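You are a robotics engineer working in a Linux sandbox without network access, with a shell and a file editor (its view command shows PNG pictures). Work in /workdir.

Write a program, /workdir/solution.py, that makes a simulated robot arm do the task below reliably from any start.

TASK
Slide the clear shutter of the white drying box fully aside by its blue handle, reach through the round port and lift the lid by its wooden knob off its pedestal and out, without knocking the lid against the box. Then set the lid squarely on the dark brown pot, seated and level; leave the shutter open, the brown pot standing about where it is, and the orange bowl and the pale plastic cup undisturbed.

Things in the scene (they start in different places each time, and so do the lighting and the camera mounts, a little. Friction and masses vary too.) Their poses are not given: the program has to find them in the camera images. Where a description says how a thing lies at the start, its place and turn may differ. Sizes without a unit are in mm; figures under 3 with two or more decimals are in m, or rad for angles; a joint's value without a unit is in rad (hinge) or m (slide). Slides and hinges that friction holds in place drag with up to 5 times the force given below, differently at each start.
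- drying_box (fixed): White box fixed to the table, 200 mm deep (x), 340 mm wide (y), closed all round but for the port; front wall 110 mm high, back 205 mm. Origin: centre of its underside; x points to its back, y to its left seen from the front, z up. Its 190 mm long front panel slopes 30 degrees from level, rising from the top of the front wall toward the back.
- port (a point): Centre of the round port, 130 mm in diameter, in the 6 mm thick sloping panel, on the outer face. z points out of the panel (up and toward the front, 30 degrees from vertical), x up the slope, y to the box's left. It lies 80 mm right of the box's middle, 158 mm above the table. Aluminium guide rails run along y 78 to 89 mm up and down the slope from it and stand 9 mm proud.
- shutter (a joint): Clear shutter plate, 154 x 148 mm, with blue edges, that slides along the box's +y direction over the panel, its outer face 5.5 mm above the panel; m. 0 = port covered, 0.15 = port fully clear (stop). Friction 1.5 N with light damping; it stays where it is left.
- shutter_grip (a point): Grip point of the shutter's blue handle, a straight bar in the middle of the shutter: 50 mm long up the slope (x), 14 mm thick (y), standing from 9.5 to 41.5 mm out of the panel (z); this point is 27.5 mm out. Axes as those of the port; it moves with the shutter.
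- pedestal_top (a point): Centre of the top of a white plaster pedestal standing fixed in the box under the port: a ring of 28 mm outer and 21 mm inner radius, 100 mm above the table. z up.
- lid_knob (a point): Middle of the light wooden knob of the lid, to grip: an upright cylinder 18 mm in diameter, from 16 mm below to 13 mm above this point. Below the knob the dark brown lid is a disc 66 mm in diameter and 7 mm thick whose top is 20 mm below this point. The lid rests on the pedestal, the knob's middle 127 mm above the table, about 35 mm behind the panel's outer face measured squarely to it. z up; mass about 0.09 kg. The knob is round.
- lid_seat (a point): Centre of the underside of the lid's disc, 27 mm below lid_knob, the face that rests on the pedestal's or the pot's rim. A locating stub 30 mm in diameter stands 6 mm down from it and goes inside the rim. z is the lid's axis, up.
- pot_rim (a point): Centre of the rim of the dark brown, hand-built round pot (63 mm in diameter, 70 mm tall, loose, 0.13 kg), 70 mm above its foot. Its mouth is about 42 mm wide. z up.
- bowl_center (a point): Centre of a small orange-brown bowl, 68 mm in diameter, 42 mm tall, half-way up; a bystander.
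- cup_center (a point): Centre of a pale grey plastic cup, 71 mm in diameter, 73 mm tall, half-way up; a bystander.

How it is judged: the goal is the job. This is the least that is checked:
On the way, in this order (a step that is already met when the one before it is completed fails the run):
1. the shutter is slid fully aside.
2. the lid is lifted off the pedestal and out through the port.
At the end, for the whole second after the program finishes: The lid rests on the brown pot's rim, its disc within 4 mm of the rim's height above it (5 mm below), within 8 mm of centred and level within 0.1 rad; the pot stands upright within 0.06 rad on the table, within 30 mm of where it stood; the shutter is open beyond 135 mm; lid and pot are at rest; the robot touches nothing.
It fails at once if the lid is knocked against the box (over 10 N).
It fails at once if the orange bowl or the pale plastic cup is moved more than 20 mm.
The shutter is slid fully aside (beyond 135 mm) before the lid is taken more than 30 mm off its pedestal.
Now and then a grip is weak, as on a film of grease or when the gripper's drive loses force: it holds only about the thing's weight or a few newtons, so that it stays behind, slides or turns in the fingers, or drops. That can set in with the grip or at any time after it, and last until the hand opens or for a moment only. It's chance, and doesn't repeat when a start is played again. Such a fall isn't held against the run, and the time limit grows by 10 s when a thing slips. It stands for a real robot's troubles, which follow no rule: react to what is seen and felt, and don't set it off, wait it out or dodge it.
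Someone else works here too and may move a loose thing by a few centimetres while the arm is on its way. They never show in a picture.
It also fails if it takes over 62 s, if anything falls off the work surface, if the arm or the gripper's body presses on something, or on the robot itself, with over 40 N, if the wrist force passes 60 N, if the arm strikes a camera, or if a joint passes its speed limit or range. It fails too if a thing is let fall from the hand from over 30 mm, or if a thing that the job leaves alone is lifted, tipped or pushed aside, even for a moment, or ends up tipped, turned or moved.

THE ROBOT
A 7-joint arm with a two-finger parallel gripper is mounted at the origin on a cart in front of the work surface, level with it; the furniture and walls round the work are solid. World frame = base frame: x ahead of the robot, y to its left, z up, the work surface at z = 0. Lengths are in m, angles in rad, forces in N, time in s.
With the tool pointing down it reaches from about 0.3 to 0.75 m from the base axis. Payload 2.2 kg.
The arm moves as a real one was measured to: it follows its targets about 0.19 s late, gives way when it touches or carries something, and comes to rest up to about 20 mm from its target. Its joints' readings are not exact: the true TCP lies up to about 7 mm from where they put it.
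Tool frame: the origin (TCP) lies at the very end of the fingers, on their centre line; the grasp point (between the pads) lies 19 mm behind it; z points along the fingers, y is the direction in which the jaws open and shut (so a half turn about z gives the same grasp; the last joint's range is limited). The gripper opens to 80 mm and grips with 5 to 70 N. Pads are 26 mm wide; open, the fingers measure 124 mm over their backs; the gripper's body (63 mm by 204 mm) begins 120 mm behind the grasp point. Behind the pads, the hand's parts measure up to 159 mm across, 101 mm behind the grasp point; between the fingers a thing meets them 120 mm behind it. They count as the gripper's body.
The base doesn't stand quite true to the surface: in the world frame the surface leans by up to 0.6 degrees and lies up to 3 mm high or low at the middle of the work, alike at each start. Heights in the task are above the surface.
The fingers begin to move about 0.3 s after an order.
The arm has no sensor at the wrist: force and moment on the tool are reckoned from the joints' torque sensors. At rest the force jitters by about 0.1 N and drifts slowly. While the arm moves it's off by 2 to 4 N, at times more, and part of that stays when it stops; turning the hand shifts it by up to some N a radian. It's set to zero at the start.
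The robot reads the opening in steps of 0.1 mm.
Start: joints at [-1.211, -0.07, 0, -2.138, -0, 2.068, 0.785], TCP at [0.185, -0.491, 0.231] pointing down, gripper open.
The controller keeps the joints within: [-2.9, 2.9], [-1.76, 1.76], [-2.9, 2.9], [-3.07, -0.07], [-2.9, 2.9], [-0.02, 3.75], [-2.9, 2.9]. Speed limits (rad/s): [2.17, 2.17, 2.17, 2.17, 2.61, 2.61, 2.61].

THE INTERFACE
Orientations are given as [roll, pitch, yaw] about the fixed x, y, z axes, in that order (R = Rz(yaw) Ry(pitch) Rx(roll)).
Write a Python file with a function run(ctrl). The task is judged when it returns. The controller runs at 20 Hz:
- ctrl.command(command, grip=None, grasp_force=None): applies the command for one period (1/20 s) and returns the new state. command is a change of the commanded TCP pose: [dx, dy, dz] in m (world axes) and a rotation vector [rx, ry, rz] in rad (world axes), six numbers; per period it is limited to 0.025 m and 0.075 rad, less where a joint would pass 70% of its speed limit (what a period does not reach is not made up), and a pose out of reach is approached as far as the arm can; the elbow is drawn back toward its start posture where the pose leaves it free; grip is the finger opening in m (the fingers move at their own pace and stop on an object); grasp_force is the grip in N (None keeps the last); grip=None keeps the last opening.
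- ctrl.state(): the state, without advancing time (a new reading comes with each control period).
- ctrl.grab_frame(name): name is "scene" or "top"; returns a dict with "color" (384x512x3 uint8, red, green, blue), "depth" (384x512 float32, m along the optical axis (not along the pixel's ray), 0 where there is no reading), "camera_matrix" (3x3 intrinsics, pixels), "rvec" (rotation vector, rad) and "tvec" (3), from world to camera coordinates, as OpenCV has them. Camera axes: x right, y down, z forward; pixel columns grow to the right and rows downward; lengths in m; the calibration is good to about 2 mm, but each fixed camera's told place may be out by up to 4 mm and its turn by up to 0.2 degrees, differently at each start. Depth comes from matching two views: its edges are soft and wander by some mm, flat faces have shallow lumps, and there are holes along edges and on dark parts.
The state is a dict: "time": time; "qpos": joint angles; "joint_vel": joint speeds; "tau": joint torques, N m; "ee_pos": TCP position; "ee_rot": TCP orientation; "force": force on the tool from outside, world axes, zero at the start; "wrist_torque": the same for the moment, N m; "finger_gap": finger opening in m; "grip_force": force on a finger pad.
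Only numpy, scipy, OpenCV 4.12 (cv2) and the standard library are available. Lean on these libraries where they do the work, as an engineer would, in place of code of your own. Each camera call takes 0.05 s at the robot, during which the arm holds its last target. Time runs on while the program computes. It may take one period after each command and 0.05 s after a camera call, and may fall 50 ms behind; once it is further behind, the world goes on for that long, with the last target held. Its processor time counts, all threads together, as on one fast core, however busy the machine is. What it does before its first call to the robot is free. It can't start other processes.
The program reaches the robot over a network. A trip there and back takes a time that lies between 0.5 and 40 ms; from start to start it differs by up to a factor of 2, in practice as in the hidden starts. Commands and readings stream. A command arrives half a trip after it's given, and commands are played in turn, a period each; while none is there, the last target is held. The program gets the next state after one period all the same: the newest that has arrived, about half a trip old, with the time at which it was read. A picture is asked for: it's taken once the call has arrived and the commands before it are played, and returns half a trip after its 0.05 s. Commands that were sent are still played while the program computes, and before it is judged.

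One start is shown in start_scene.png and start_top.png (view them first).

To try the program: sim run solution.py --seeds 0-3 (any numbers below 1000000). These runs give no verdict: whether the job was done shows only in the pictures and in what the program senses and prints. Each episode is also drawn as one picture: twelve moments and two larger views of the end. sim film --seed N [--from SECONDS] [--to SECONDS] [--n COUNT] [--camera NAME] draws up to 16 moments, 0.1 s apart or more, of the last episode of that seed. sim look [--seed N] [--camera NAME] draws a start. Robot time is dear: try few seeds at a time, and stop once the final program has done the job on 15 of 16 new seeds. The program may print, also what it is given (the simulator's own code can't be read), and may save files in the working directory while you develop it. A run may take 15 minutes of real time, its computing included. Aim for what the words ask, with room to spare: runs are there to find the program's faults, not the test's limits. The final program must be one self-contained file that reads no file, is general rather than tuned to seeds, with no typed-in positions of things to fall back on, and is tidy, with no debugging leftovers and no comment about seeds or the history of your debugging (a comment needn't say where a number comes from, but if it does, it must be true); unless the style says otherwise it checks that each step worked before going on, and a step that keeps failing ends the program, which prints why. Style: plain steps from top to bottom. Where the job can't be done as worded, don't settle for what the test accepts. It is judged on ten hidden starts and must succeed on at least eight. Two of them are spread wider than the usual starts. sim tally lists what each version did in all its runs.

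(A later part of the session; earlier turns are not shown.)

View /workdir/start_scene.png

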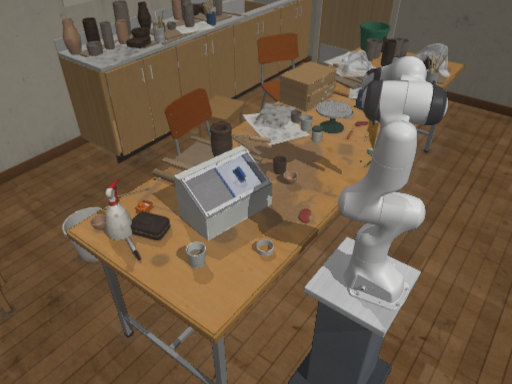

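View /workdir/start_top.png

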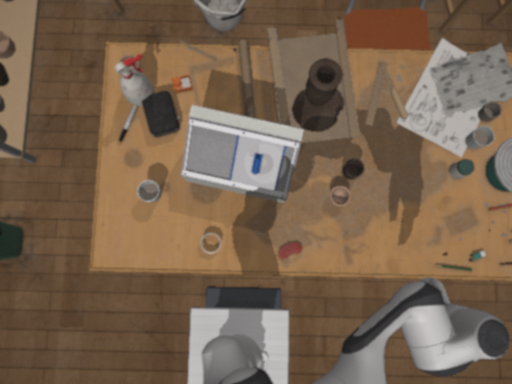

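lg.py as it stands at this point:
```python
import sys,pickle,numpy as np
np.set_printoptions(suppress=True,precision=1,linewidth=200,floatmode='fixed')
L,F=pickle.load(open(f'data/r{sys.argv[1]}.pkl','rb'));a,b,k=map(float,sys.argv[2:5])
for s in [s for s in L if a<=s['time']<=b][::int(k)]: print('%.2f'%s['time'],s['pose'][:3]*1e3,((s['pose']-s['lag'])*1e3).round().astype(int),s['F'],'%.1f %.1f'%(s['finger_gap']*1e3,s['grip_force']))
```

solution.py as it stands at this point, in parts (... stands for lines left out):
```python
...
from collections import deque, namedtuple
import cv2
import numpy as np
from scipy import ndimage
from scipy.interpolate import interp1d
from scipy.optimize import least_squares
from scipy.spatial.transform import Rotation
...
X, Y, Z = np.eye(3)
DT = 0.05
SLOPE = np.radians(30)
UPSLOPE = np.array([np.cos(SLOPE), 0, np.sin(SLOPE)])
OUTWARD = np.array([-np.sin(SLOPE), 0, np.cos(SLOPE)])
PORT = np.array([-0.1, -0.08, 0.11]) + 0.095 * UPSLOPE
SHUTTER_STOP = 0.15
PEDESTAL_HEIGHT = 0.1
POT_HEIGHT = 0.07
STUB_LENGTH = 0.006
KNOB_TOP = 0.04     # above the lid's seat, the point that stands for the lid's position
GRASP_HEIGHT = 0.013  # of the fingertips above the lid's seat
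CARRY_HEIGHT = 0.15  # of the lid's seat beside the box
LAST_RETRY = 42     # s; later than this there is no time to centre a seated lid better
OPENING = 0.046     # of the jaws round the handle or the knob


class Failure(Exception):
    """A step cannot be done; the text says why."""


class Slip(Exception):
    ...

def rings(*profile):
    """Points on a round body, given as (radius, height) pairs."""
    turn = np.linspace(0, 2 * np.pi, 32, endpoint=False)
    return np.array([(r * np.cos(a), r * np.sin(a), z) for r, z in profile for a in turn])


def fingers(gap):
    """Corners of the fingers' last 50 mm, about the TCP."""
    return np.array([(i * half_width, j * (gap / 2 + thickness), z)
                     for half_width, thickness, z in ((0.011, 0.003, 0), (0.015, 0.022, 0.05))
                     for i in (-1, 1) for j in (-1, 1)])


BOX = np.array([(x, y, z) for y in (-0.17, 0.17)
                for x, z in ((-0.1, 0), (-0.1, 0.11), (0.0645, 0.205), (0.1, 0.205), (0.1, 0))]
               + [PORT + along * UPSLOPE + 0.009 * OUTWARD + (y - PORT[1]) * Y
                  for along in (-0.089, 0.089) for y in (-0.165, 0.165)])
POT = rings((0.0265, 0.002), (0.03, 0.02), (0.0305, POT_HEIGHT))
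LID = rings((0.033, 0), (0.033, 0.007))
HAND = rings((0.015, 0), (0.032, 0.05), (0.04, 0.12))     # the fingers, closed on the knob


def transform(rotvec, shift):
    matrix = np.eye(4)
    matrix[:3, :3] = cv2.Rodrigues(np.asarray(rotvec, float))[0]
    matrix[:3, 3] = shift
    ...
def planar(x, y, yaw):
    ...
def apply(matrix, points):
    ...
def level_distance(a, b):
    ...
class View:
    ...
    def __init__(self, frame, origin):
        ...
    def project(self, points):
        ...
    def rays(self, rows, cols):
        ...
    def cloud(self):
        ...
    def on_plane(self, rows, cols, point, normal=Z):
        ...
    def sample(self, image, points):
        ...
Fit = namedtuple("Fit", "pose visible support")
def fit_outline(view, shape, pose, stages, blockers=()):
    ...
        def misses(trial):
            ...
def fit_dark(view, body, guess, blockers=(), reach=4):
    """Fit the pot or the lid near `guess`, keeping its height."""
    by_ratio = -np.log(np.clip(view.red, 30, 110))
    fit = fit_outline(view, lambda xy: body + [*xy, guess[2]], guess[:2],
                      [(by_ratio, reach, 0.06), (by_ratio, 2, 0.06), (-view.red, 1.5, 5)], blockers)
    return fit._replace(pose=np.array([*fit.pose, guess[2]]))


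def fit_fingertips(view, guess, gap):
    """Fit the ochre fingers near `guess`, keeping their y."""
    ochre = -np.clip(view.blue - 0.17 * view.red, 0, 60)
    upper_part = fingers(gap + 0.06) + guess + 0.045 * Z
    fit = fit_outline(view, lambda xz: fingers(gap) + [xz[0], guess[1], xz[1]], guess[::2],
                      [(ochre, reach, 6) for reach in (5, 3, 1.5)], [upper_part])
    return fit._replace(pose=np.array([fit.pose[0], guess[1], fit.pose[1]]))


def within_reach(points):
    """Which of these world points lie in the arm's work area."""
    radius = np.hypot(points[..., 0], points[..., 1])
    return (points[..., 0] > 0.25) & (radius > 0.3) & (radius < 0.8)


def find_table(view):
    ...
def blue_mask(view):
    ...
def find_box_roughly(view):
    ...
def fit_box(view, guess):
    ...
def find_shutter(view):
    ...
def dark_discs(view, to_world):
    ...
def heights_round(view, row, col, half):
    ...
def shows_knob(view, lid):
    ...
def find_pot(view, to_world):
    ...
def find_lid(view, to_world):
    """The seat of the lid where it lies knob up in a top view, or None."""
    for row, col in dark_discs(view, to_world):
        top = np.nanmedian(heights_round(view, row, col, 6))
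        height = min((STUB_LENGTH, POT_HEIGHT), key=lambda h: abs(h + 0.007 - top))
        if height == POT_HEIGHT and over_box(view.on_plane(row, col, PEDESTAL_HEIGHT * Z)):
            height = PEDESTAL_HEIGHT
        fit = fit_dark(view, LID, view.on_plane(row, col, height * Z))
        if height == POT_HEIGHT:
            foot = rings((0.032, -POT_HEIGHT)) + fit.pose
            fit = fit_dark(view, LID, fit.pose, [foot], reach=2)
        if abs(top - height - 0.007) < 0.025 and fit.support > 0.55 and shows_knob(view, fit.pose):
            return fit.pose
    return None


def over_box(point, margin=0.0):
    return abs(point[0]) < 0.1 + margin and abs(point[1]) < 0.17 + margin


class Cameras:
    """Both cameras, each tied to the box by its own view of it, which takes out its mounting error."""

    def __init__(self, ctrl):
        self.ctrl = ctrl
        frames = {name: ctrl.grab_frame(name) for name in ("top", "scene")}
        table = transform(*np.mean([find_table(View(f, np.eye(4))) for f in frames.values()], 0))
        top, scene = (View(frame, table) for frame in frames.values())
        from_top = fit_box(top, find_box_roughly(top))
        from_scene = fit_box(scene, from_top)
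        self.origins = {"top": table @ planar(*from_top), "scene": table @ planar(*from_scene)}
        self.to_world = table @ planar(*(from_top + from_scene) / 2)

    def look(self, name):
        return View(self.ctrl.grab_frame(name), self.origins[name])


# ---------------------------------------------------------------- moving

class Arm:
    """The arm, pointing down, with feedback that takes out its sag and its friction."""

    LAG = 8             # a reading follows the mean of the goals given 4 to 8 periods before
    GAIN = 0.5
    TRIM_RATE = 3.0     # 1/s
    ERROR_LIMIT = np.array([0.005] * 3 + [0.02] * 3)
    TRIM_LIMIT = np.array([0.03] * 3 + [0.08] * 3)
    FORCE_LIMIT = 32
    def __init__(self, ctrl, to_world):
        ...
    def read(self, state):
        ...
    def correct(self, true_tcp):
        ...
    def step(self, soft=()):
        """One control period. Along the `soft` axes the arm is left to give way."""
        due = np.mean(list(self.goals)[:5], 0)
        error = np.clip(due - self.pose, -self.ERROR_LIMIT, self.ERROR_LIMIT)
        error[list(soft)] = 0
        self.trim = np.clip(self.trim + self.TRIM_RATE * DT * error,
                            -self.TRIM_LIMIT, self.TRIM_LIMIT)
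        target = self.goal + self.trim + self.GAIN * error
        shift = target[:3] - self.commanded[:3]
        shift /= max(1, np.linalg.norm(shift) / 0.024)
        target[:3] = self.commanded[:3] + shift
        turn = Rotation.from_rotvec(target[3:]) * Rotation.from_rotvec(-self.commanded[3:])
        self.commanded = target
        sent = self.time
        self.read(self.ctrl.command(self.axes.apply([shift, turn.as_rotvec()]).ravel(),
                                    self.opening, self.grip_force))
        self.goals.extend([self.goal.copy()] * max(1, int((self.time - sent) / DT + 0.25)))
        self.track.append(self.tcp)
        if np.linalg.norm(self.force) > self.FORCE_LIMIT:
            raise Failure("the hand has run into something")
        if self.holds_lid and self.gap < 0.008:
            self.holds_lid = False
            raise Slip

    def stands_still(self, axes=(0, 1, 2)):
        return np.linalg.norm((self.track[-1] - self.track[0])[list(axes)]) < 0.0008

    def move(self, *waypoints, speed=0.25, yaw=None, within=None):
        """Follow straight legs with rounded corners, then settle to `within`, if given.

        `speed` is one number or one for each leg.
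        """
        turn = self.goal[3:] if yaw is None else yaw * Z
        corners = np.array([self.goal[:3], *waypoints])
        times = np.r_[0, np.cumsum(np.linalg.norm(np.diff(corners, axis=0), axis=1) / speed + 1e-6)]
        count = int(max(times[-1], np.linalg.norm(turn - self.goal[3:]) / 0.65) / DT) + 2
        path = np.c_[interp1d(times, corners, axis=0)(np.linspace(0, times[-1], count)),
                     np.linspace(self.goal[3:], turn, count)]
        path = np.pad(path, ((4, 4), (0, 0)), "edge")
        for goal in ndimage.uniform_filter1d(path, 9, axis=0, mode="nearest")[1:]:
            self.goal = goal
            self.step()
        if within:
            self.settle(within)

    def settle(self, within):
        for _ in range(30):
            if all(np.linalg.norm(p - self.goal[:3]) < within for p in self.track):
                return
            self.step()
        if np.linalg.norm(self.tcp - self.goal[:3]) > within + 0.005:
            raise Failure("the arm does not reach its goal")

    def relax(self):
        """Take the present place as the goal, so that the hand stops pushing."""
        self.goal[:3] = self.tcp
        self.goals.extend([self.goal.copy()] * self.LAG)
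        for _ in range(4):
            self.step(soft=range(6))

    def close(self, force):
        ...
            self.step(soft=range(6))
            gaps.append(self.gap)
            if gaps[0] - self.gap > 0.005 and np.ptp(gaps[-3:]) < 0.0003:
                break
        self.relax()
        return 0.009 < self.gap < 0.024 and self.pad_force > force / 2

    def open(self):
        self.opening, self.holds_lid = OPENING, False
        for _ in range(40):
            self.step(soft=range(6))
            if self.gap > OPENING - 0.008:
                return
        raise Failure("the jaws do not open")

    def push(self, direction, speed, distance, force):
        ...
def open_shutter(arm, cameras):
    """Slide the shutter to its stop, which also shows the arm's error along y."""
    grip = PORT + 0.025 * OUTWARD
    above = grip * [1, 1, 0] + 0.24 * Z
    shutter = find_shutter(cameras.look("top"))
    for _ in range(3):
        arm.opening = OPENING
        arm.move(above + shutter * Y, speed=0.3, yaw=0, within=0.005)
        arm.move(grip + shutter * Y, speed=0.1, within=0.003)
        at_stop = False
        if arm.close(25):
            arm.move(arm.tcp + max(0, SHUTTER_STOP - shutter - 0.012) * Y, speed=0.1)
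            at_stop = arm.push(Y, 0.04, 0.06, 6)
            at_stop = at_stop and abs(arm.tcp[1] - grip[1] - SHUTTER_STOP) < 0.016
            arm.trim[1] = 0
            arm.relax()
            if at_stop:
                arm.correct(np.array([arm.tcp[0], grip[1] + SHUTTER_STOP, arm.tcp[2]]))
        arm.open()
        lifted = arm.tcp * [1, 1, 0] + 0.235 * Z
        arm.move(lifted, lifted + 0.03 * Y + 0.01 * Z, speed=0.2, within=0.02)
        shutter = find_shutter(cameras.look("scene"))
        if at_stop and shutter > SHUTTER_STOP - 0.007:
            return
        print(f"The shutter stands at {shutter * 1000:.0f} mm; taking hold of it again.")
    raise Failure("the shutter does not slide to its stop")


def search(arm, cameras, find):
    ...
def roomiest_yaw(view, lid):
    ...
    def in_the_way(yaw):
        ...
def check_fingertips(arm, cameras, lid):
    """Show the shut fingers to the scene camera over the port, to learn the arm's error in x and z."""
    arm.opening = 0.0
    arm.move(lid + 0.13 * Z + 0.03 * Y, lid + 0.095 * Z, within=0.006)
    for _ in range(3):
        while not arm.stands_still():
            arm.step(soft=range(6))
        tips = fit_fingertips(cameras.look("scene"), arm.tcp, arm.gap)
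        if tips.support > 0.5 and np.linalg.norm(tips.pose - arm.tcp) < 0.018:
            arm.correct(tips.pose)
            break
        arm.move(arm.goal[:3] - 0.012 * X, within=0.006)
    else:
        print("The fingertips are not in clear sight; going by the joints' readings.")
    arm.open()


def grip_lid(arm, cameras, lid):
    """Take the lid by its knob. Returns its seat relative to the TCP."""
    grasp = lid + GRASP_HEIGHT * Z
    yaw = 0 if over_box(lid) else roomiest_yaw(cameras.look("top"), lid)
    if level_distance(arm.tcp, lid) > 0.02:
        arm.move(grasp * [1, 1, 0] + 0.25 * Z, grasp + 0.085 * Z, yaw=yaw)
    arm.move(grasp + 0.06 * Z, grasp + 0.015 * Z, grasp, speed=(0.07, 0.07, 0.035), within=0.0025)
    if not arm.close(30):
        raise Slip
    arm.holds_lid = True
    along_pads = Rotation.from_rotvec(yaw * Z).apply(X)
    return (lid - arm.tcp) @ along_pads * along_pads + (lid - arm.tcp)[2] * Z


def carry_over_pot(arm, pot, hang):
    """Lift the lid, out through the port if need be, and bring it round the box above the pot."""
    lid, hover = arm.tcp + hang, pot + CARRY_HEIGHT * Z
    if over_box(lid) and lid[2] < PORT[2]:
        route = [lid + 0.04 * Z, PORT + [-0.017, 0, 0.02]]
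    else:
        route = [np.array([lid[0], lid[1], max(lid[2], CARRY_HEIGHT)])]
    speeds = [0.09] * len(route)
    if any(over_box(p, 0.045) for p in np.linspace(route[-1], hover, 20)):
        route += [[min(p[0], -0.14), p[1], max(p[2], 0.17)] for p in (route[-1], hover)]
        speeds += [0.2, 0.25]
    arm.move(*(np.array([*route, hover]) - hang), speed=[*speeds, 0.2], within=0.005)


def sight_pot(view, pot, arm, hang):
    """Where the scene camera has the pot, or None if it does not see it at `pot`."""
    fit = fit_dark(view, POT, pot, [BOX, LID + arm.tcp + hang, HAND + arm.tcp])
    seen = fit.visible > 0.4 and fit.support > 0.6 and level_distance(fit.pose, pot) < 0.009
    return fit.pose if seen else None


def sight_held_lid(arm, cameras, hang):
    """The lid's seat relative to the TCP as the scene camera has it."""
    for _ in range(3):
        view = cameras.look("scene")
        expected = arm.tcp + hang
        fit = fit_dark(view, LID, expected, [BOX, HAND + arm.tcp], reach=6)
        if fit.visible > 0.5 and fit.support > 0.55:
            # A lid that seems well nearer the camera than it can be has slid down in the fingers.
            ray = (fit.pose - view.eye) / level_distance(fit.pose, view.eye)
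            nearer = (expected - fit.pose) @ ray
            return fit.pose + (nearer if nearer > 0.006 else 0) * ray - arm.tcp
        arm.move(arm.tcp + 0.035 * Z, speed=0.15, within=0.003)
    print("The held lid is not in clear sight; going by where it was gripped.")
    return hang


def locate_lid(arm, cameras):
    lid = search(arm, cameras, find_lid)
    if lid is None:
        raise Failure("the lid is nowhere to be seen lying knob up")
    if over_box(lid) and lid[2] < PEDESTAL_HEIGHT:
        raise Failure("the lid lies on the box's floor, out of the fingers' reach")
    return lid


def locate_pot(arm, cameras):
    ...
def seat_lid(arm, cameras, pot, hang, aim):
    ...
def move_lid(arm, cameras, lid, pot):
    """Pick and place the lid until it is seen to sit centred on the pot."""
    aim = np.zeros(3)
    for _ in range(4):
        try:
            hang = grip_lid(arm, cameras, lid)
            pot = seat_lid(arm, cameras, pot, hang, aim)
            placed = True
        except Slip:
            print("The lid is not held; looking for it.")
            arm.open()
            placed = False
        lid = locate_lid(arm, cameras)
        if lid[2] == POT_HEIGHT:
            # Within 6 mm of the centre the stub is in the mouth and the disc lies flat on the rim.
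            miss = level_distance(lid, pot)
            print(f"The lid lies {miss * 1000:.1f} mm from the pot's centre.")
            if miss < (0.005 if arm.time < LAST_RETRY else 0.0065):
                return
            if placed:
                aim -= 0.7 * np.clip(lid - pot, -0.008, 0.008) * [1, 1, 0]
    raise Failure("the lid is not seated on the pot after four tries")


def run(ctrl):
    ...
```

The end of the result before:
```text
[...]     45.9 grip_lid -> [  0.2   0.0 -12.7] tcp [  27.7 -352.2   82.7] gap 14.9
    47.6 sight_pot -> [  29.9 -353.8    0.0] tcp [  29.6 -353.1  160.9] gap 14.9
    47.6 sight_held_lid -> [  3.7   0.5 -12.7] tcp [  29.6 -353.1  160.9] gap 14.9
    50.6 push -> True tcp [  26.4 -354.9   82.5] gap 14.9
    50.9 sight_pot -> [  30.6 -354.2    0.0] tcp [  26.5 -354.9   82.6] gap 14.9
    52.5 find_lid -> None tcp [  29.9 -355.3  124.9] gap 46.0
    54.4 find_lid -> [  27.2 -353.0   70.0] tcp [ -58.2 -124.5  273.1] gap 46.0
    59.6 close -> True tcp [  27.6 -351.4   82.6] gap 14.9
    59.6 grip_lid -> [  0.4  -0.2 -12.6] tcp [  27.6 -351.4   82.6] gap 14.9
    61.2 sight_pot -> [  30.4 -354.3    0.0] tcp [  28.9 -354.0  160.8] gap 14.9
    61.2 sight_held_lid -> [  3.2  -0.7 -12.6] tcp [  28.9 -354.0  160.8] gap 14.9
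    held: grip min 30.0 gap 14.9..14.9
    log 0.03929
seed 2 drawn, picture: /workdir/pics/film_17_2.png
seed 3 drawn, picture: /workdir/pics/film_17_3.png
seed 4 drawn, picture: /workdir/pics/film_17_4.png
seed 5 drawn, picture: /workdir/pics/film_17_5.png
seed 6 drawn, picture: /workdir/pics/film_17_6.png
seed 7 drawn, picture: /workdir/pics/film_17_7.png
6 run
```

```bash
cd /workdir; python3 lg.py 0.04176 13.5 18.6 4; echo; python3 lg.py 0.01397 15.2 16.2 2; echo; python3 lg.py 0.01637 16 24.6 4; cat > t4.py <<'E'
from solution import *
import pickle,glob
np.set_printoptions(suppress=True,precision=1,linewidth=200,floatmode='fixed')
class C:
    def __init__(s,F): s.F=iter(F)
    def grab_frame(s,n): return next(s.F)[2]
rows=[[],[],[]]
def crop(V,f,p,shapes):
    c=V.project(p).round().astype(int)-16;im=cv2.resize(cv2.convertScaleAbs(f['color'][c[1]:c[1]+32,c[0]:c[0]+32,::-1].copy(),alpha=1.3),None,fx=10,fy=10,interpolation=cv2.INTER_NEAREST)
    for sh in shapes: cv2.polylines(im,[cv2.convexHull(((V.project(sh)-c+.5)*10).astype('i4'))],True,(0,255,0))
    return im
for tag in '0.00716 0.01397 0.01637 0.01577 0.04176 0.03929'.split():
    L,F=pickle.load(open(f'data/r{tag}.pkl','rb'));cam=Cameras(C(F));k=0;kk=0
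    for n,t,f in F:
        s=min(L,key=lambda s:abs(s['time']-t));V=View(f,cam.origins[n]);p=s['pose'][:3]
        if n=='scene' and s['held'] and p[2]>.14:
            k+=1
            if k!=2: continue
            g=fit_dark(V,LID,p-.013*Z,[HAND+p],6);rows[0].append(crop(V,f,g.pose,[LID+g.pose]))
            h=fit_outline(V,lambda a:rings((a[2],0),(a[2],.007))+g.pose+[a[0],a[1],0],np.array([0,0,.033]),[(-V.red,1.5,5)]*2,[HAND+p]);print(tag,(g.pose-p)*1e3,round(g.support,2),h.pose*1e3,end=' ')
            q=fit_dark(V,POT,p*[1,1,0]).pose;rows[1].append(crop(V,f,q+.035*Z,[POT+q]))
        if n=='top' and t>22 and not kk:
            l=find_lid(V,cam.to_world)
            if l is not None:
                kk=1;pot=find_pot(View(F[0][2],cam.origins[n]),cam.to_world);rows[2].append(crop(V,f,l,[LID+l,POT+pot,rings((.009,.04))+l]));print((l-pot)*1e3)
cv2.imwrite('pics/crops2.png',np.vstack([np.hstack(r) for r in rows]))
E
python3 t4.py
```

View /workdir/pics/crops2.png

```text
13.54 [  8.4 -77.8 187.4] [ 1 -1 -4 -2  0  0] [-2.8 -1.4  0.0] 46.0 0.0
13.74 [  5.4 -76.2 176.0] [-2  0 -6  0 -1  1] [-3.3 -2.7  0.9] 46.0 0.0
13.94 [  5.5 -75.7 162.1] [-2  1 -6  0 -1  2] [-2.9 -2.6  0.9] 46.0 0.0
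14.14 [  7.1 -76.9 146.5] [ 0  0 -7 -1  0  0] [-3.6 -1.0 -0.0] 46.0 0.0
14.34 [  7.7 -77.3 133.0] [ 0 -1 -7  0  1 -1] [-3.5 -1.0  0.7] 46.0 0.9
14.54 [  6.6 -78.6 125.8] [-1 -2 -3  0  2  0] [-4.2 -1.3  2.2] 46.0 0.9
14.74 [  6.1 -79.0 120.7] [-1 -2  1 -1  0  0] [-5.3 -2.9  3.6] 46.0 1.7
14.94 [  5.5 -79.4 116.4] [-2 -3  2  0  2  0] [-6.2 -3.0  5.4] 46.0 2.5
15.14 [  5.4 -79.5 115.2] [-2 -3  2  0  3  0] [-6.6 -4.0  5.9] 46.0 3.1
15.34 [  5.5 -79.3 115.1] [-2 -3  2  0  2  0] [-7.3 -4.7  6.4] 46.0 3.6
15.54 [  5.6 -79.2 115.0] [-2 -2  2  0  2  0] [-7.8 -5.3  6.9] 46.0 4.1
15.74 [  5.7 -79.1 115.0] [-2 -2  2  0  2  1] [-8.5 -5.9  8.0] 46.0 4.6
15.94 [  5.8 -79.0 114.9] [-2 -2  2  0  1  1] [-8.8 -6.3  8.3] 46.0 5.0
16.14 [  5.9 -78.9 114.8] [-2 -2  2  0  1  1] [-9.4 -6.8  8.8] 46.0 5.5
16.34 [  6.0 -78.8 114.8] [-1 -2  2  0  1  1] [-9.8 -7.5  9.6] 45.9 5.9
16.54 [  6.0 -78.8 114.7] [-1 -2  2  0  1  1] [-10.0  -7.3   9.6] 45.9 5.8
16.74 [  6.4 -76.6 113.5] [-1  0  0  1  1  4] [-7.2 -5.3  6.1] 34.3 3.4
16.94 [  9.4 -72.0 110.6] [ 2  5 -2  3 -6 11] [-5.3 -7.1  5.3] 15.5 28.3
17.14 [ 10.1 -72.8 110.6] [ 0  0  0  3 -8 10] [-5.8 -5.4  5.4] 15.5 28.4
17.34 [ 10.1 -72.7 110.5] [ 0  0  0  3 -8 10] [-6.8 -6.4  7.0] 15.5 28.5
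17.54 [ 10.2 -72.7 110.6] [ 0  0  0  3 -8  8] [-7.2 -6.3  6.3] 15.5 28.4
17.74 [ 10.4 -72.7 110.8] [ 0  0 -1  3 -9  3] [-7.6 -6.3  1.4] 15.5 28.2
17.94 [ 11.8 -72.2 115.1] [ 2  1 -6  4 -4 -1] [-5.5 -3.7 -2.2] 15.3 32.6
18.14 [ 12.9 -67.9 127.9] [ 3  5 -9  7  2  4] [-5.7 -2.2 -3.7] 15.5 29.1
18.34 [ 13.4 -66.2 148.5] [  9   7  -4   7 -13   3] [-3.3 -0.7  0.5] 15.5 28.4
18.54 [  1.9 -66.0 167.1] [  8  10   2   7 -11   2] [-3.2 -0.7 -0.2] 15.5 28.4

15.24 [-12.0 -80.9 113.6] [0 0 1 1 0 0] [-3.3 -0.1 -2.7] 46.0 0.0
15.34 [-12.0 -80.8 113.6] [0 0 1 1 0 0] [-3.4 -0.2 -2.3] 43.2 0.0
15.44 [-12.0 -80.7 113.6] [0 0 1 1 0 0] [-3.4 -0.2 -2.4] 34.3 0.0
15.54 [-12.0 -80.7 113.6] [0 0 1 1 0 0] [-3.5 -0.3 -2.8] 24.5 0.0
15.64 [-12.0 -80.7 113.6] [0 0 1 1 0 0] [-3.5 -1.0 -2.6] 14.9 30.5
15.74 [-11.9 -80.7 113.6] [ 0  0  1  1 -1  0] [-3.4  0.1 -1.1] 14.9 30.1
15.84 [-11.9 -80.7 113.6] [ 0  0  0  2 -1  0] [-3.2 -0.1 -1.3] 15.3 9.8
15.94 [-11.9 -80.7 113.6] [ 0  0  0  2 -1  0] [-2.9 -0.4 -2.1] 16.1 5.5
16.04 [-11.9 -80.7 113.6] [ 0  0  0  2 -1  0] [-3.0 -0.3 -2.2] 16.2 5.4
16.14 [-11.9 -80.7 113.6] [ 0  0  0  2 -1  0] [-3.0 -0.4 -2.3] 16.2 5.4

16.03 [  0.6 -81.5 113.8] [ 0  0  0  3  0 -1] [4.3 0.9 1.8] 14.9 30.0
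16.23 [  0.7 -81.5 113.8] [ 0  0  0  3  0 -1] [4.1 0.8 0.9] 14.9 30.0
16.43 [  3.0 -80.7 117.4] [ 2  1 -1  3 -7  0] [ 3.5 -0.0 -1.7] 14.9 30.0
16.63 [  5.7 -80.0 134.5] [  5   2   3   5 -16   1] [ 5.0  2.1 -2.0] 14.9 30.0
16.83 [ -1.6 -79.9 156.5] [ 0  2  8  6 -7  1] [ 3.8  0.2 -1.2] 14.9 30.0
17.03 [ -9.7 -79.8 174.3] [-1  1 11  7 -3  2] [ 2.2 -0.5 -0.5] 14.9 30.0
17.23 [-24.8 -79.5 181.7] [-4  1  5  8  1  3] [ 2.7 -0.3 -0.4] 14.9 30.0
17.43 [-53.5 -79.0 185.8] [-14   1  -1   8  14   6] [ 5.3  1.7 -0.3] 14.9 30.0
17.63 [-92.9 -78.4 192.0] [-23   2   1   9  25   4] [ 4.3  1.9 -1.0] 14.9 30.0
17.83 [-127.6  -69.1  195.6] [-19  10   4   7  15  -2] [ 4.0 -0.1 -1.0] 14.9 30.0
18.03 [-149.3  -37.9  192.1] [-13  22   1   0   2   0] [ 3.1 -0.1 -0.7] 14.9 30.0
18.23 [-160.9    8.4  189.0] [-10  28  -1  -7  -3   5] [ 4.3 -1.5 -0.0] 14.9 30.0
18.43 [-171.3   51.0  189.5] [-12  22   0 -12  -9   5] [ 5.3 -0.9 -1.3] 14.9 30.0
18.63 [-177.2   96.4  190.3] [ -9  18   2  -9 -14   1] [ 3.2 -1.2 -1.1] 14.9 30.0
18.83 [-182.4  149.3  188.1] [ -6  22   1   2 -12   0] [ 2.7  0.7 -0.5] 14.9 30.0
19.03 [-188.6  203.3  184.5] [-3 27 -2 16 -7 -2] [ 3.8 -0.4 -0.7] 14.9 30.0
19.23 [-197.6  250.4  183.1] [-3 26 -2  9 -4 -1] [ 3.6  1.5 -1.8] 14.9 30.0
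19.43 [-206.8  291.2  181.1] [-4 18 -4  3 -2  1] [3.4 0.2 0.3] 14.9 30.0
19.63 [-211.7  315.6  171.1] [-2  7 -5  1  5  1] [ 3.2  3.1 -0.4] 14.9 30.0
19.83 [-211.2  319.1  161.6] [ 1 -3 -5 -6 14 -1] [ 2.4  2.4 -0.7] 14.9 30.0
20.22 [-209.4  321.8  163.2] [ 2  0 -1 -6  8 -1] [ 2.7  2.1 -0.8] 14.9 30.0
20.42 [-210.4  322.5  162.9] [ 2  0  0 -8  7  0] [ 3.3  1.8 -0.9] 14.9 30.0
20.62 [-213.4  323.7  157.9] [ 0  1 -2 -8  3  0] [3.9 2.0 0.2] 14.9 30.0
20.82 [-218.2  324.3  145.5] [-1 -1 -5 -5 -1  1] [ 2.2  1.4 -0.6] 14.9 30.0
21.02 [-219.7  323.7  132.0] [-1 -2 -6 -5 -1  1] [1.7 0.7 0.3] 14.9 30.0
21.22 [-217.9  324.2  122.8] [ 1 -2 -4 -4 -2 -1] [0.1 1.0 0.8] 14.9 30.0
21.42 [-217.3  325.5  116.8] [ 2  0 -2 -3 -3  0] [1.0 0.9 0.5] 14.9 30.0
21.62 [-218.2  325.8  110.9] [ 1  0 -2 -4 -4  2] [1.2 1.6 1.1] 14.9 30.0
21.82 [-218.3  324.9  104.4] [ 1 -1 -3 -5 -5  2] [1.8 1.9 1.9] 14.9 30.0
22.02 [-217.8  324.7   98.4] [ 1 -1 -3 -4 -4 -1] [2.2 1.6 1.8] 14.9 30.0
22.22 [-218.4  325.8   94.9] [ 0  0 -1 -2 -2 -4] [2.9 2.0 1.2] 14.9 30.0
22.42 [-218.9  326.5   92.9] [ 0  1 -1 -1 -2 -6] [3.5 2.8 1.5] 14.9 30.0
22.62 [-219.1  326.0   88.3] [ 0  0 -2 -1 -2 -7] [2.8 2.1 1.1] 14.9 30.0
22.82 [-218.8  325.9   83.7] [ 0  0 -1  0 -1 -7] [1.8 0.9 5.6] 14.9 30.0
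23.02 [-218.7  326.1   83.7] [ 0  0  0  0 -1 -3] [2.1 0.5 6.5] 14.9 30.0
23.32 [-218.7  326.2   83.9] [ 0  0  0  1 -1 -4] [2.5 0.7 4.4] 14.9 30.0
23.52 [-218.7  326.1   83.9] [ 0  0  0  1 -1 -4] [2.4 0.8 4.3] 15.2 23.2
23.72 [-218.7  326.1   83.8] [ 0  0  0  1 -1 -4] [2.9 1.4 1.0] 31.4 0.0
23.92 [-218.8  326.2   83.7] [ 0  0  0  0 -1 -4] [3.1 1.4 1.5] 45.5 0.0
24.12 [-218.9  326.2   83.7] [ 0  0  0  1 -1 -2] [3.0 1.4 1.6] 46.0 0.0
24.32 [-217.4  327.6   86.2] [ 1  2  1  5 -4  0] [2.9 1.1 0.4] 46.0 0.0
24.52 [-214.2  330.5  101.7] [  5   4   5  12 -12  -1] [ 3.1  1.4 -1.3] 46.0 0.0
0.00716 [  3.8   0.7 -13.0] 0.83 [-2.0  2.3 30.9] [-1.6  4.8 70.0]
0.01397 [  5.9  -3.0 -13.0] 0.86 [-1.2  0.5 32.0] [-3.0  1.5 70.0]
0.01637 [  6.9  -2.8 -13.0] 0.89 [-1.2  0.6 31.9] [-2.6 -2.0 70.0]
0.01577 [  4.7  -3.6 -13.0] 0.8 [-1.4  2.6 31.0] [-2.6  3.2 70.0]
0.04176 [  2.9  -4.8 -13.0] 0.92 [-1.3  0.8 31.9] [ 1.3 -1.7 70.0]
0.03929 [  8.7   2.3 -13.0] 0.81 [-1.8  2.1 30.9] [-2.8  1.9 70.0]
```

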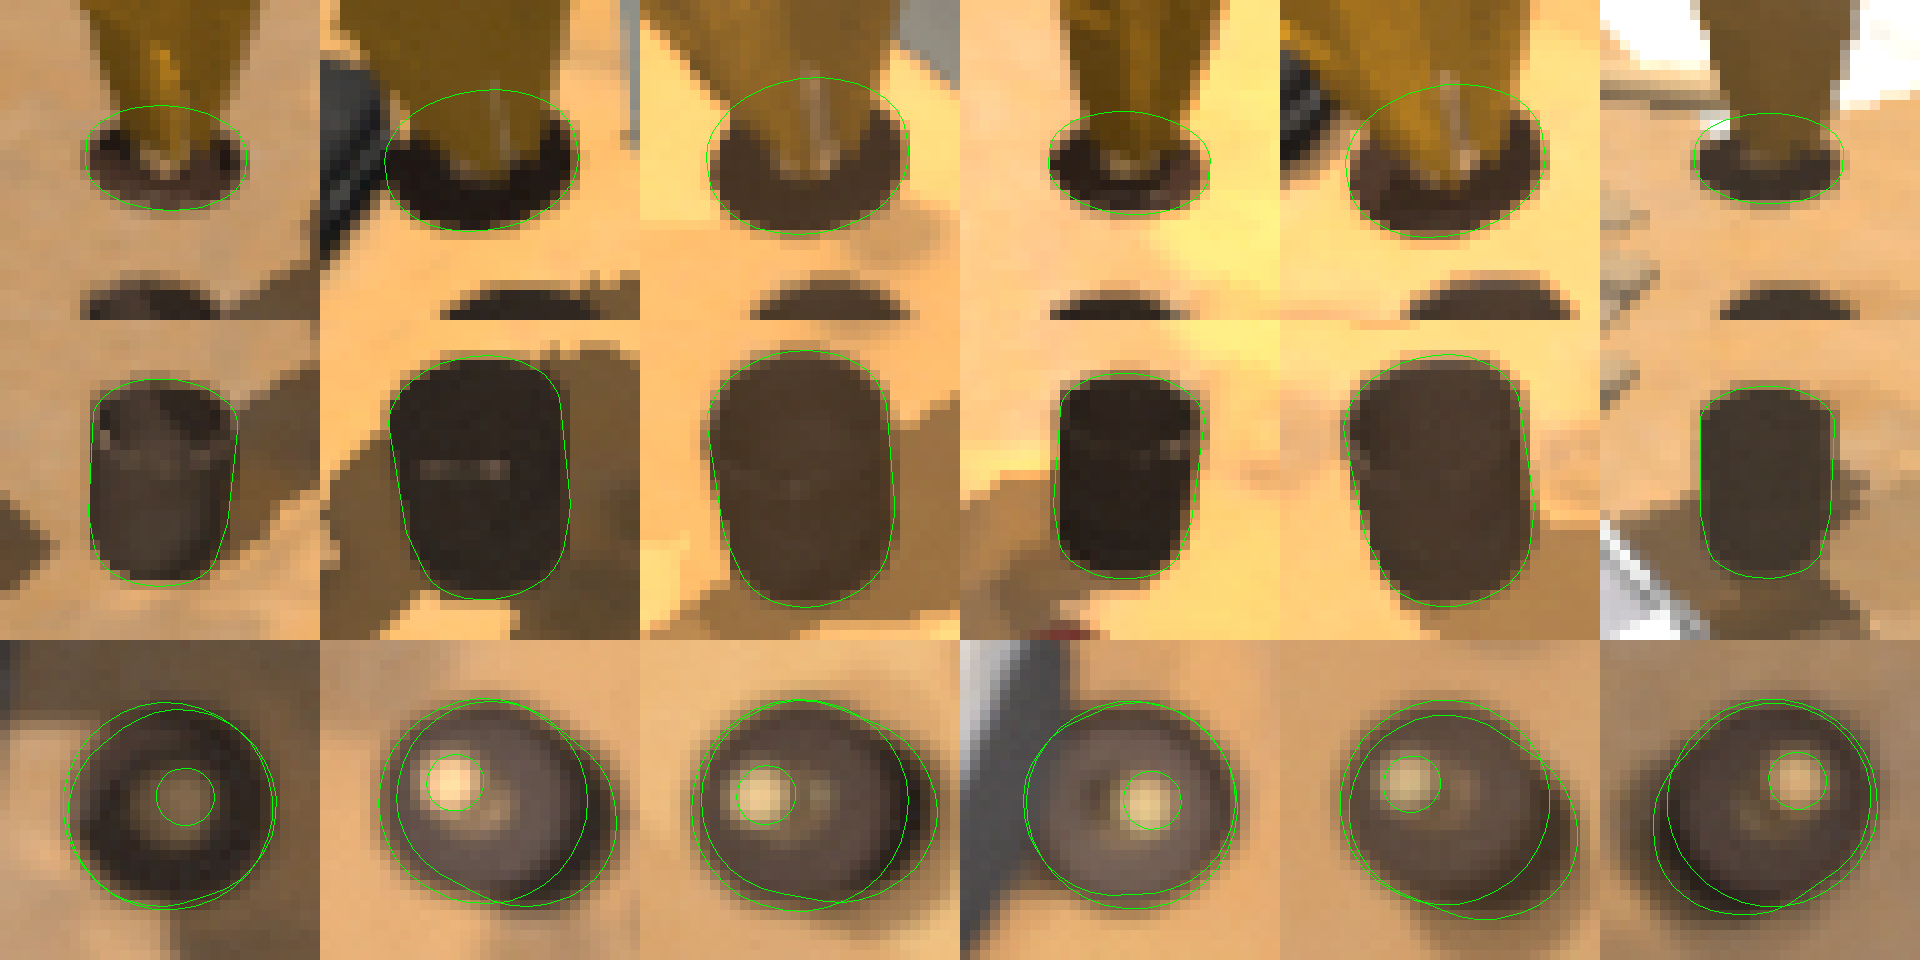

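```bash
cd /workdir; cat > ed.py <<'E'
s=open('solution.py').read()
def rep(a,b,n=1):
    global s
    assert s.count(a)==n,(a,s.count(a))
    s=s.replace(a,b)
def between(a,b,new):
    global s
    s=s[:s.index(a)]+new+s[s.index(b):]
def save(): open('solution.py','w').write(s)
E
python3 - <<'E'
from ed import *
rep("LID = rings((0.033, 0), (0.033, 0.007))","LID = rings((0.0305, 0.001), (0.032, 0.0035), (0.0305, 0.006))")
rep("GRASP_HEIGHT = 0.013  # of the fingertips above the lid's seat","KNOB_MIDDLE = 0.027\nGRASP_DEPTH = 0.012  # of the fingertips beyond the knob's middle\nLEAN = np.radians(15)  # of the hand toward the box's front, to clear the port's upper edge")
rep("OPENING = 0.046     # of the jaws round the handle or the knob","HANDLE_OPENING = 0.048\nKNOB_OPENING = 0.038")
rep('''        fit = fit_dark(view, LID, view.on_plane(row, col, height * Z))
''','''        fit = fit_dark(view, LID, np.r_[view.on_plane(row, col, height * Z)[:2], height])
''')
rep("if lid[2] == POT_HEIGHT:","if np.isclose(lid[2], POT_HEIGHT):")
rep("lid[2] < PEDESTAL_HEIGHT:","lid[2] < PEDESTAL_HEIGHT / 2:")
rep("    LAG = 8             # a reading follows the mean of the goals given 4 to 8 periods before","    LAG = 7             # a reading is due among the goals given 3 to 7 periods before")
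rep('''        due = np.mean(list(self.goals)[:5], 0)
''','''        recent = np.array(self.goals)[:-2]
        due = np.clip(self.pose, recent.min(0), recent.max(0))
''')
rep("The arm, pointing down, with","The arm, with")
rep("speed=0.25, yaw=None,","speed=0.25, turn=None,")
rep("turn = self.goal[3:] if yaw is None else yaw * Z","turn = self.goal[3:] if turn is None else turn")
rep("`speed` is one number or one for each leg.","`speed` is one number or one for each leg; `turn` is the hand's new rotation vector.")
rep("speed=0.3, yaw=0,","speed=0.3, turn=-LEAN * Y,")
rep('''    def open(self):
        self.opening, self.holds_lid = OPENING, False''','''    def open(self, opening=KNOB_OPENING):
        self.opening, self.holds_lid = opening, False''')
rep("self.gap > OPENING - 0.008","self.gap > opening - 0.006")
rep("arm.opening = OPENING","arm.opening = HANDLE_OPENING")
rep('''        arm.open()
        lifted''','''        arm.open(HANDLE_OPENING)
        lifted''')
rep('''    def stands_still(''','''    def turned(self, points):
        """Points of the hand, turned as the hand is now."""
        return Rotation.from_rotvec(self.pose[3:]).apply(points)

    def stands_still(''')
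rep("HAND + arm.tcp","arm.turned(HAND) + arm.tcp",2)
between("def fingers(gap)","BOX = np","")
rep("HAND = rings(",'''FINGERTIPS = np.array([(i * x, j * y, z) for x, y, z in ((0.011, 0.003, 0), (0.015, 0.022, 0.05))
                       for i in (-1, 1) for j in (-1, 1)])     # the shut fingers' last 50 mm
HAND = rings(''')
between("def fit_fingertips","def within_reach",'''def fit_fingertips(view, arm):
    """Fit the shut, ochre fingers near where the arm has them, keeping their y."""
    ochre = -np.clip(view.blue - 0.17 * view.red, 0, 60)
    tips, y = arm.turned(FINGERTIPS), arm.tcp[1]
    upper_part = arm.turned(rings((0.035, 0.055), (0.035, 0.1))) + arm.tcp
    fit = fit_outline(view, lambda xz: tips + [xz[0], y, xz[1]], arm.tcp[::2],
                      [(ochre, reach, 6) for reach in (5, 3, 1.5)], [upper_part])
    return fit._replace(pose=np.array([fit.pose[0], y, fit.pose[1]]))


''')
rep('cameras.look("scene"), arm.tcp, arm.gap)','cameras.look("scene"), arm)')
rep('''lid + 0.095 * Z, within=0.006)
    for _ in range(3):
        while not arm.stands_still():
            arm.step(soft=range(6))
''','''lid + [-0.015, 0, 0.085], within=0.006)
    for _ in range(3):
        arm.come_to_rest()
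''')
rep('''    def relax(self):''','''    def come_to_rest(self):
        for _ in range(20):
            if self.stands_still():
                return
            self.step(soft=range(6))

    def relax(self):''')
between("def grip_lid","def carry_over_pot",'''def grip_lid(arm, cameras, lid):
    """Take the lid by its knob. Returns its seat relative to the TCP."""
    turn = -LEAN * Y if over_box(lid) else roomiest_yaw(cameras.look("top"), lid) * Z
    _, across_jaws, up_fingers = Rotation.from_rotvec(turn).apply(np.eye(3))
    grasp = lid + KNOB_MIDDLE * Z - GRASP_DEPTH * up_fingers
    if level_distance(arm.tcp, lid) > 0.06:
        above = grasp + 0.085 * up_fingers
        arm.move(above * [1, 1, 0] + 0.25 * Z, above, turn=turn, within=0.006)
    arm.move(grasp + 0.05 * up_fingers, grasp + 0.015 * up_fingers, grasp,
             speed=(0.07, 0.07, 0.035), within=0.0025)
    if not arm.close(30):
        print("The grip on the knob is not firm; gripping again.")
        arm.open()
        if not arm.close(30):
            raise Slip
    arm.holds_lid = True
    hang = lid - arm.tcp
    return hang - hang @ across_jaws * across_jaws


''')
save()
E
python3 t4.py; cat > t5.py <<'E'
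import solution as S
from solution import *
import pickle,glob
class C:
    def __init__(s,F): s.F=iter(F)
    def grab_frame(s,n): return next(s.F)[2]
o=S.shows_knob
def sk(v,l):
    d=np.median(v.sample(v.red, rings((0.025, 0.007)) + l));r,b=(v.sample(i,l+.04*Z)[0] for i in(v.red,v.blue));print('(z%d %.1f %d %s)'%(l[2]*1e3,r/d,r-b,o(v,l)),end='');return o(v,l)
S.shows_knob=sk
for fn in sorted(glob.glob('data/r*.pkl')):
    L,F=pickle.load(open(fn,'rb'));cam=Cameras(C(F));print(fn,end=' ')
    for n,t,f in F[3:14]:
        if n=='top': find_lid(View(f,cam.origins[n]),cam.to_world)
    print()
E
python3 t5.py; cat solution.py harness.txt > dev.py; sim run dev.py --seeds 5-6
```

```text
0.00716 [  1.0   4.1 -13.0] 1.0 [ 0.8 -1.1 30.9] [-0.5  3.1 70.0]
0.01397 [  2.5  -0.8 -13.0] 0.91 [ 1.6 -1.5 31.6] [-1.8  3.6 70.0]
0.01637 [  3.7  -0.9 -13.0] 1.0 [ 1.6 -1.1 31.7] [-2.5  0.3 70.0]
0.01577 [  2.6   0.4 -13.0] 1.0 [ 0.6 -1.3 30.8] [-1.8  1.3 70.0]
0.04176 [ -0.3  -2.6 -13.0] 0.97 [ 1.9 -1.4 31.9] [ 2.6  0.5 70.0]
0.03929 [  5.7   6.1 -13.0] 1.0 [ 1.1 -1.3 30.8] [-1.0  0.2 70.0]
data/r0.00716.pkl (z6 1.4 20 False)(z6 1.1 41 False)(z100 2.8 43 True)(z6 1.1 39 False)(z70 2.6 40 True)(z70 2.6 41 True)
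data/r0.01141.pkl (z6 0.9 9 False)(z100 2.8 73 True)(z6 0.8 8 False)(z70 2.4 73 True)
data/r0.01397.pkl (z6 1.6 21 False)(z100 2.7 86 True)(z6 1.7 21 False)(z100 2.7 87 True)(z70 2.8 84 True)
data/r0.01577.pkl (z6 1.4 22 False)(z6 1.5 22 False)(z100 2.4 68 True)(z70 2.2 68 True)(z70 2.2 67 True)
data/r0.01637.pkl (z6 2.1 23 False)(z6 2.0 21 False)(z100 2.6 70 True)(z70 2.7 70 True)(z70 2.7 69 True)
data/r0.02046.pkl (z6 1.3 17 False)(z100 3.1 87 True)(z6 1.4 17 False)(z70 3.1 87 True)(z70 3.1 88 True)
data/r0.03929.pkl (z70 2.8 68 True)(z70 2.8 67 True)
data/r0.04176.pkl (z6 0.9 17 False)(z6 0.9 15 False)(z100 2.1 53 True)(z70 0.9 5 False)(z70 2.3 60 True)(z70 2.3 58 True)
seed 5: ran (29.36 s, 0.23 s of it while the program computed)
  peaks (forces smoothed over 0.04 s; joint_speed as a share of its limit): {'wrist_N': 11.61, 'joint_speed': 0.27}
  printed:
    0.2 find_pot -> [-220.4 -322.1    0.0] tcp [-395.9 -557.4  239.3] gap 80.4
    0.2 find_shutter -> 10.3 tcp [-395.9 -557.4  239.3] gap 80.4
    5.7 close -> True tcp [-29.8 -69.1 180.3] gap 12.2
    8.6 push -> True tcp [-29.9  73.0 180.6] gap 12.3
    8.8 correct -> None tcp [-29.7  70.0 180.6] gap 12.3 bias [ 0.0 -2.4  0.0]
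    10.5 find_shutter -> 154.5 tcp [-28.6  92.6 242.1] gap 47.9
    10.5 find_lid -> [ -9.7 -82.1 100.0] tcp [-28.6  92.6 242.1] gap 47.9
    12.3 fit_fingertips -> [-29.3 -80.7 180.7] vis 0.36 sup 1.00 tcp [-28.2 -80.7 184.7] gap 0.4
    12.3 correct -> None tcp [-29.3 -80.7 180.7] gap 0.4 bias [-1.1 -2.4 -4.0]
    15.8 close -> True tcp [ -6.3 -82.0 117.0] gap 14.9
    15.8 grip_lid -> [ -3.4   0.0 -17.0] tcp [ -6.3 -82.0 117.0] gap 14.9
    19.4 sight_pot -> [-221.1 -325.8    0.0] tcp [-218.2 -320.9  168.0] gap 14.9
    19.4 sight_held_lid -> [ -0.4   2.5 -17.0] tcp [-218.2 -320.9  168.0] gap 14.9
    22.5 push -> True tcp [-219.0 -328.6   85.8] gap 14.9
    22.7 sight_pot -> [-220.3 -327.2    0.0] tcp [-218.2 -329.2   86.1] gap 14.9
    24.2 find_lid -> None tcp [-215.0 -331.2  123.8] gap 38.0
    25.9 find_lid -> None tcp [-159.9 -178.4  266.6] gap 38.0
    27.9 find_lid -> [-220.8 -325.1   70.0] tcp [-382.7 -491.8  268.1] gap 38.0
    The lid lies 3.0 mm from the pot's centre.
    Done: the shutter is open and the lid is on the pot.
    held: grip min 30.0 gap 14.9..14.9
    log 0.01577
seed 6: ran (43.43 s, 0.26 s of it while the program computed)
  peaks (forces smoothed over 0.04 s; joint_speed as a share of its limit): {'wrist_N': 12.57, 'joint_speed': 0.3}
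  printed:
    0.2 find_pot -> [-83.6 371.2   0.0] tcp [-400.5 -505.6  236.0] gap 80.4
    0.2 find_shutter -> 0.9 tcp [-400.5 -505.6  236.0] gap 80.4
    5.7 close -> True tcp [-29.6 -79.3 180.6] gap 12.1
    8.5 push -> True tcp [-29.6  72.5 181.1] gap 12.2
    8.7 correct -> None tcp [-29.5  70.0 181.1] gap 12.2 bias [ 0.0 -1.9  0.0]
    10.4 find_shutter -> 153.8 tcp [-29.6  92.2 241.9] gap 47.9
    10.4 find_lid -> [  8.8 -77.0 100.0] tcp [-29.6  92.2 241.9] gap 47.9
    12.2 fit_fingertips -> [ -5.0 -75.4 184.6] vis 0.32 sup 1.00 tcp [ -4.4 -75.4 184.5] gap 0.4
    12.2 correct -> None tcp [ -5.0 -75.4 184.6] gap 0.4 bias [-0.7 -1.9  0.1]
    15.9 close -> True tcp [ 12.1 -76.9 116.9] gap 14.9
    15.9 grip_lid -> [ -3.3   0.0 -16.9] tcp [ 12.1 -76.9 116.9] gap 14.9
    21.4 sight_pot -> [-82.8 370.4   0.0] tcp [-78.6 372.2 167.2] gap 14.9
    21.4 sight_held_lid -> [ -6.2  -1.5 -16.9] tcp [-78.6 372.2 167.2] gap 14.9
    24.5 push -> True tcp [-75.3 371.9  88.4] gap 14.9
    24.7 sight_pot -> [-82.3 370.4   0.0] tcp [-75.3 372.0  88.5] gap 14.9
    26.2 find_lid -> None tcp [-73.2 373.9 126.6] gap 38.0
    28.1 find_lid -> [-78.1 369.4  70.0] tcp [-312.0  439.4  270.6] gap 38.0
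    The lid lies 5.8 mm from the pot's centre.
    33.6 close -> True tcp [-78.8 370.5  85.5] gap 14.9
    33.6 grip_lid -> [  0.7   0.0 -15.5] tcp [-78.8 370.5  85.5] gap 14.9
    35.2 sight_pot -> [-82.6 370.5   0.0] tcp [-83.4 371.8 162.0] gap 14.9
    35.2 sight_held_lid -> [  0.9  -1.3 -15.5] tcp [-83.4 371.8 162.0] gap 14.9
    38.3 push -> True tcp [-87.1 373.2  85.4] gap 14.9
    38.5 sight_pot -> [-82.3 370.5   0.0] tcp [-87.0 373.3  85.5] gap 14.9
    40.0 find_lid -> None tcp [-85.1 375.4 123.2] gap 38.0
    42.0 find_lid -> [-85.0 371.6  70.0] tcp [-316.3  440.3  271.9] gap 38.0
    The lid lies 1.5 mm from the pot's centre.
    Done: the shutter is open and the lid is on the pot.
    held: grip min 30.0 gap 14.9..14.9
    log 0.04176
seed 5 drawn, picture: /workdir/pics/film_19_5.png
seed 6 drawn, picture: /workdir/pics/film_19_6.png
2 run
```

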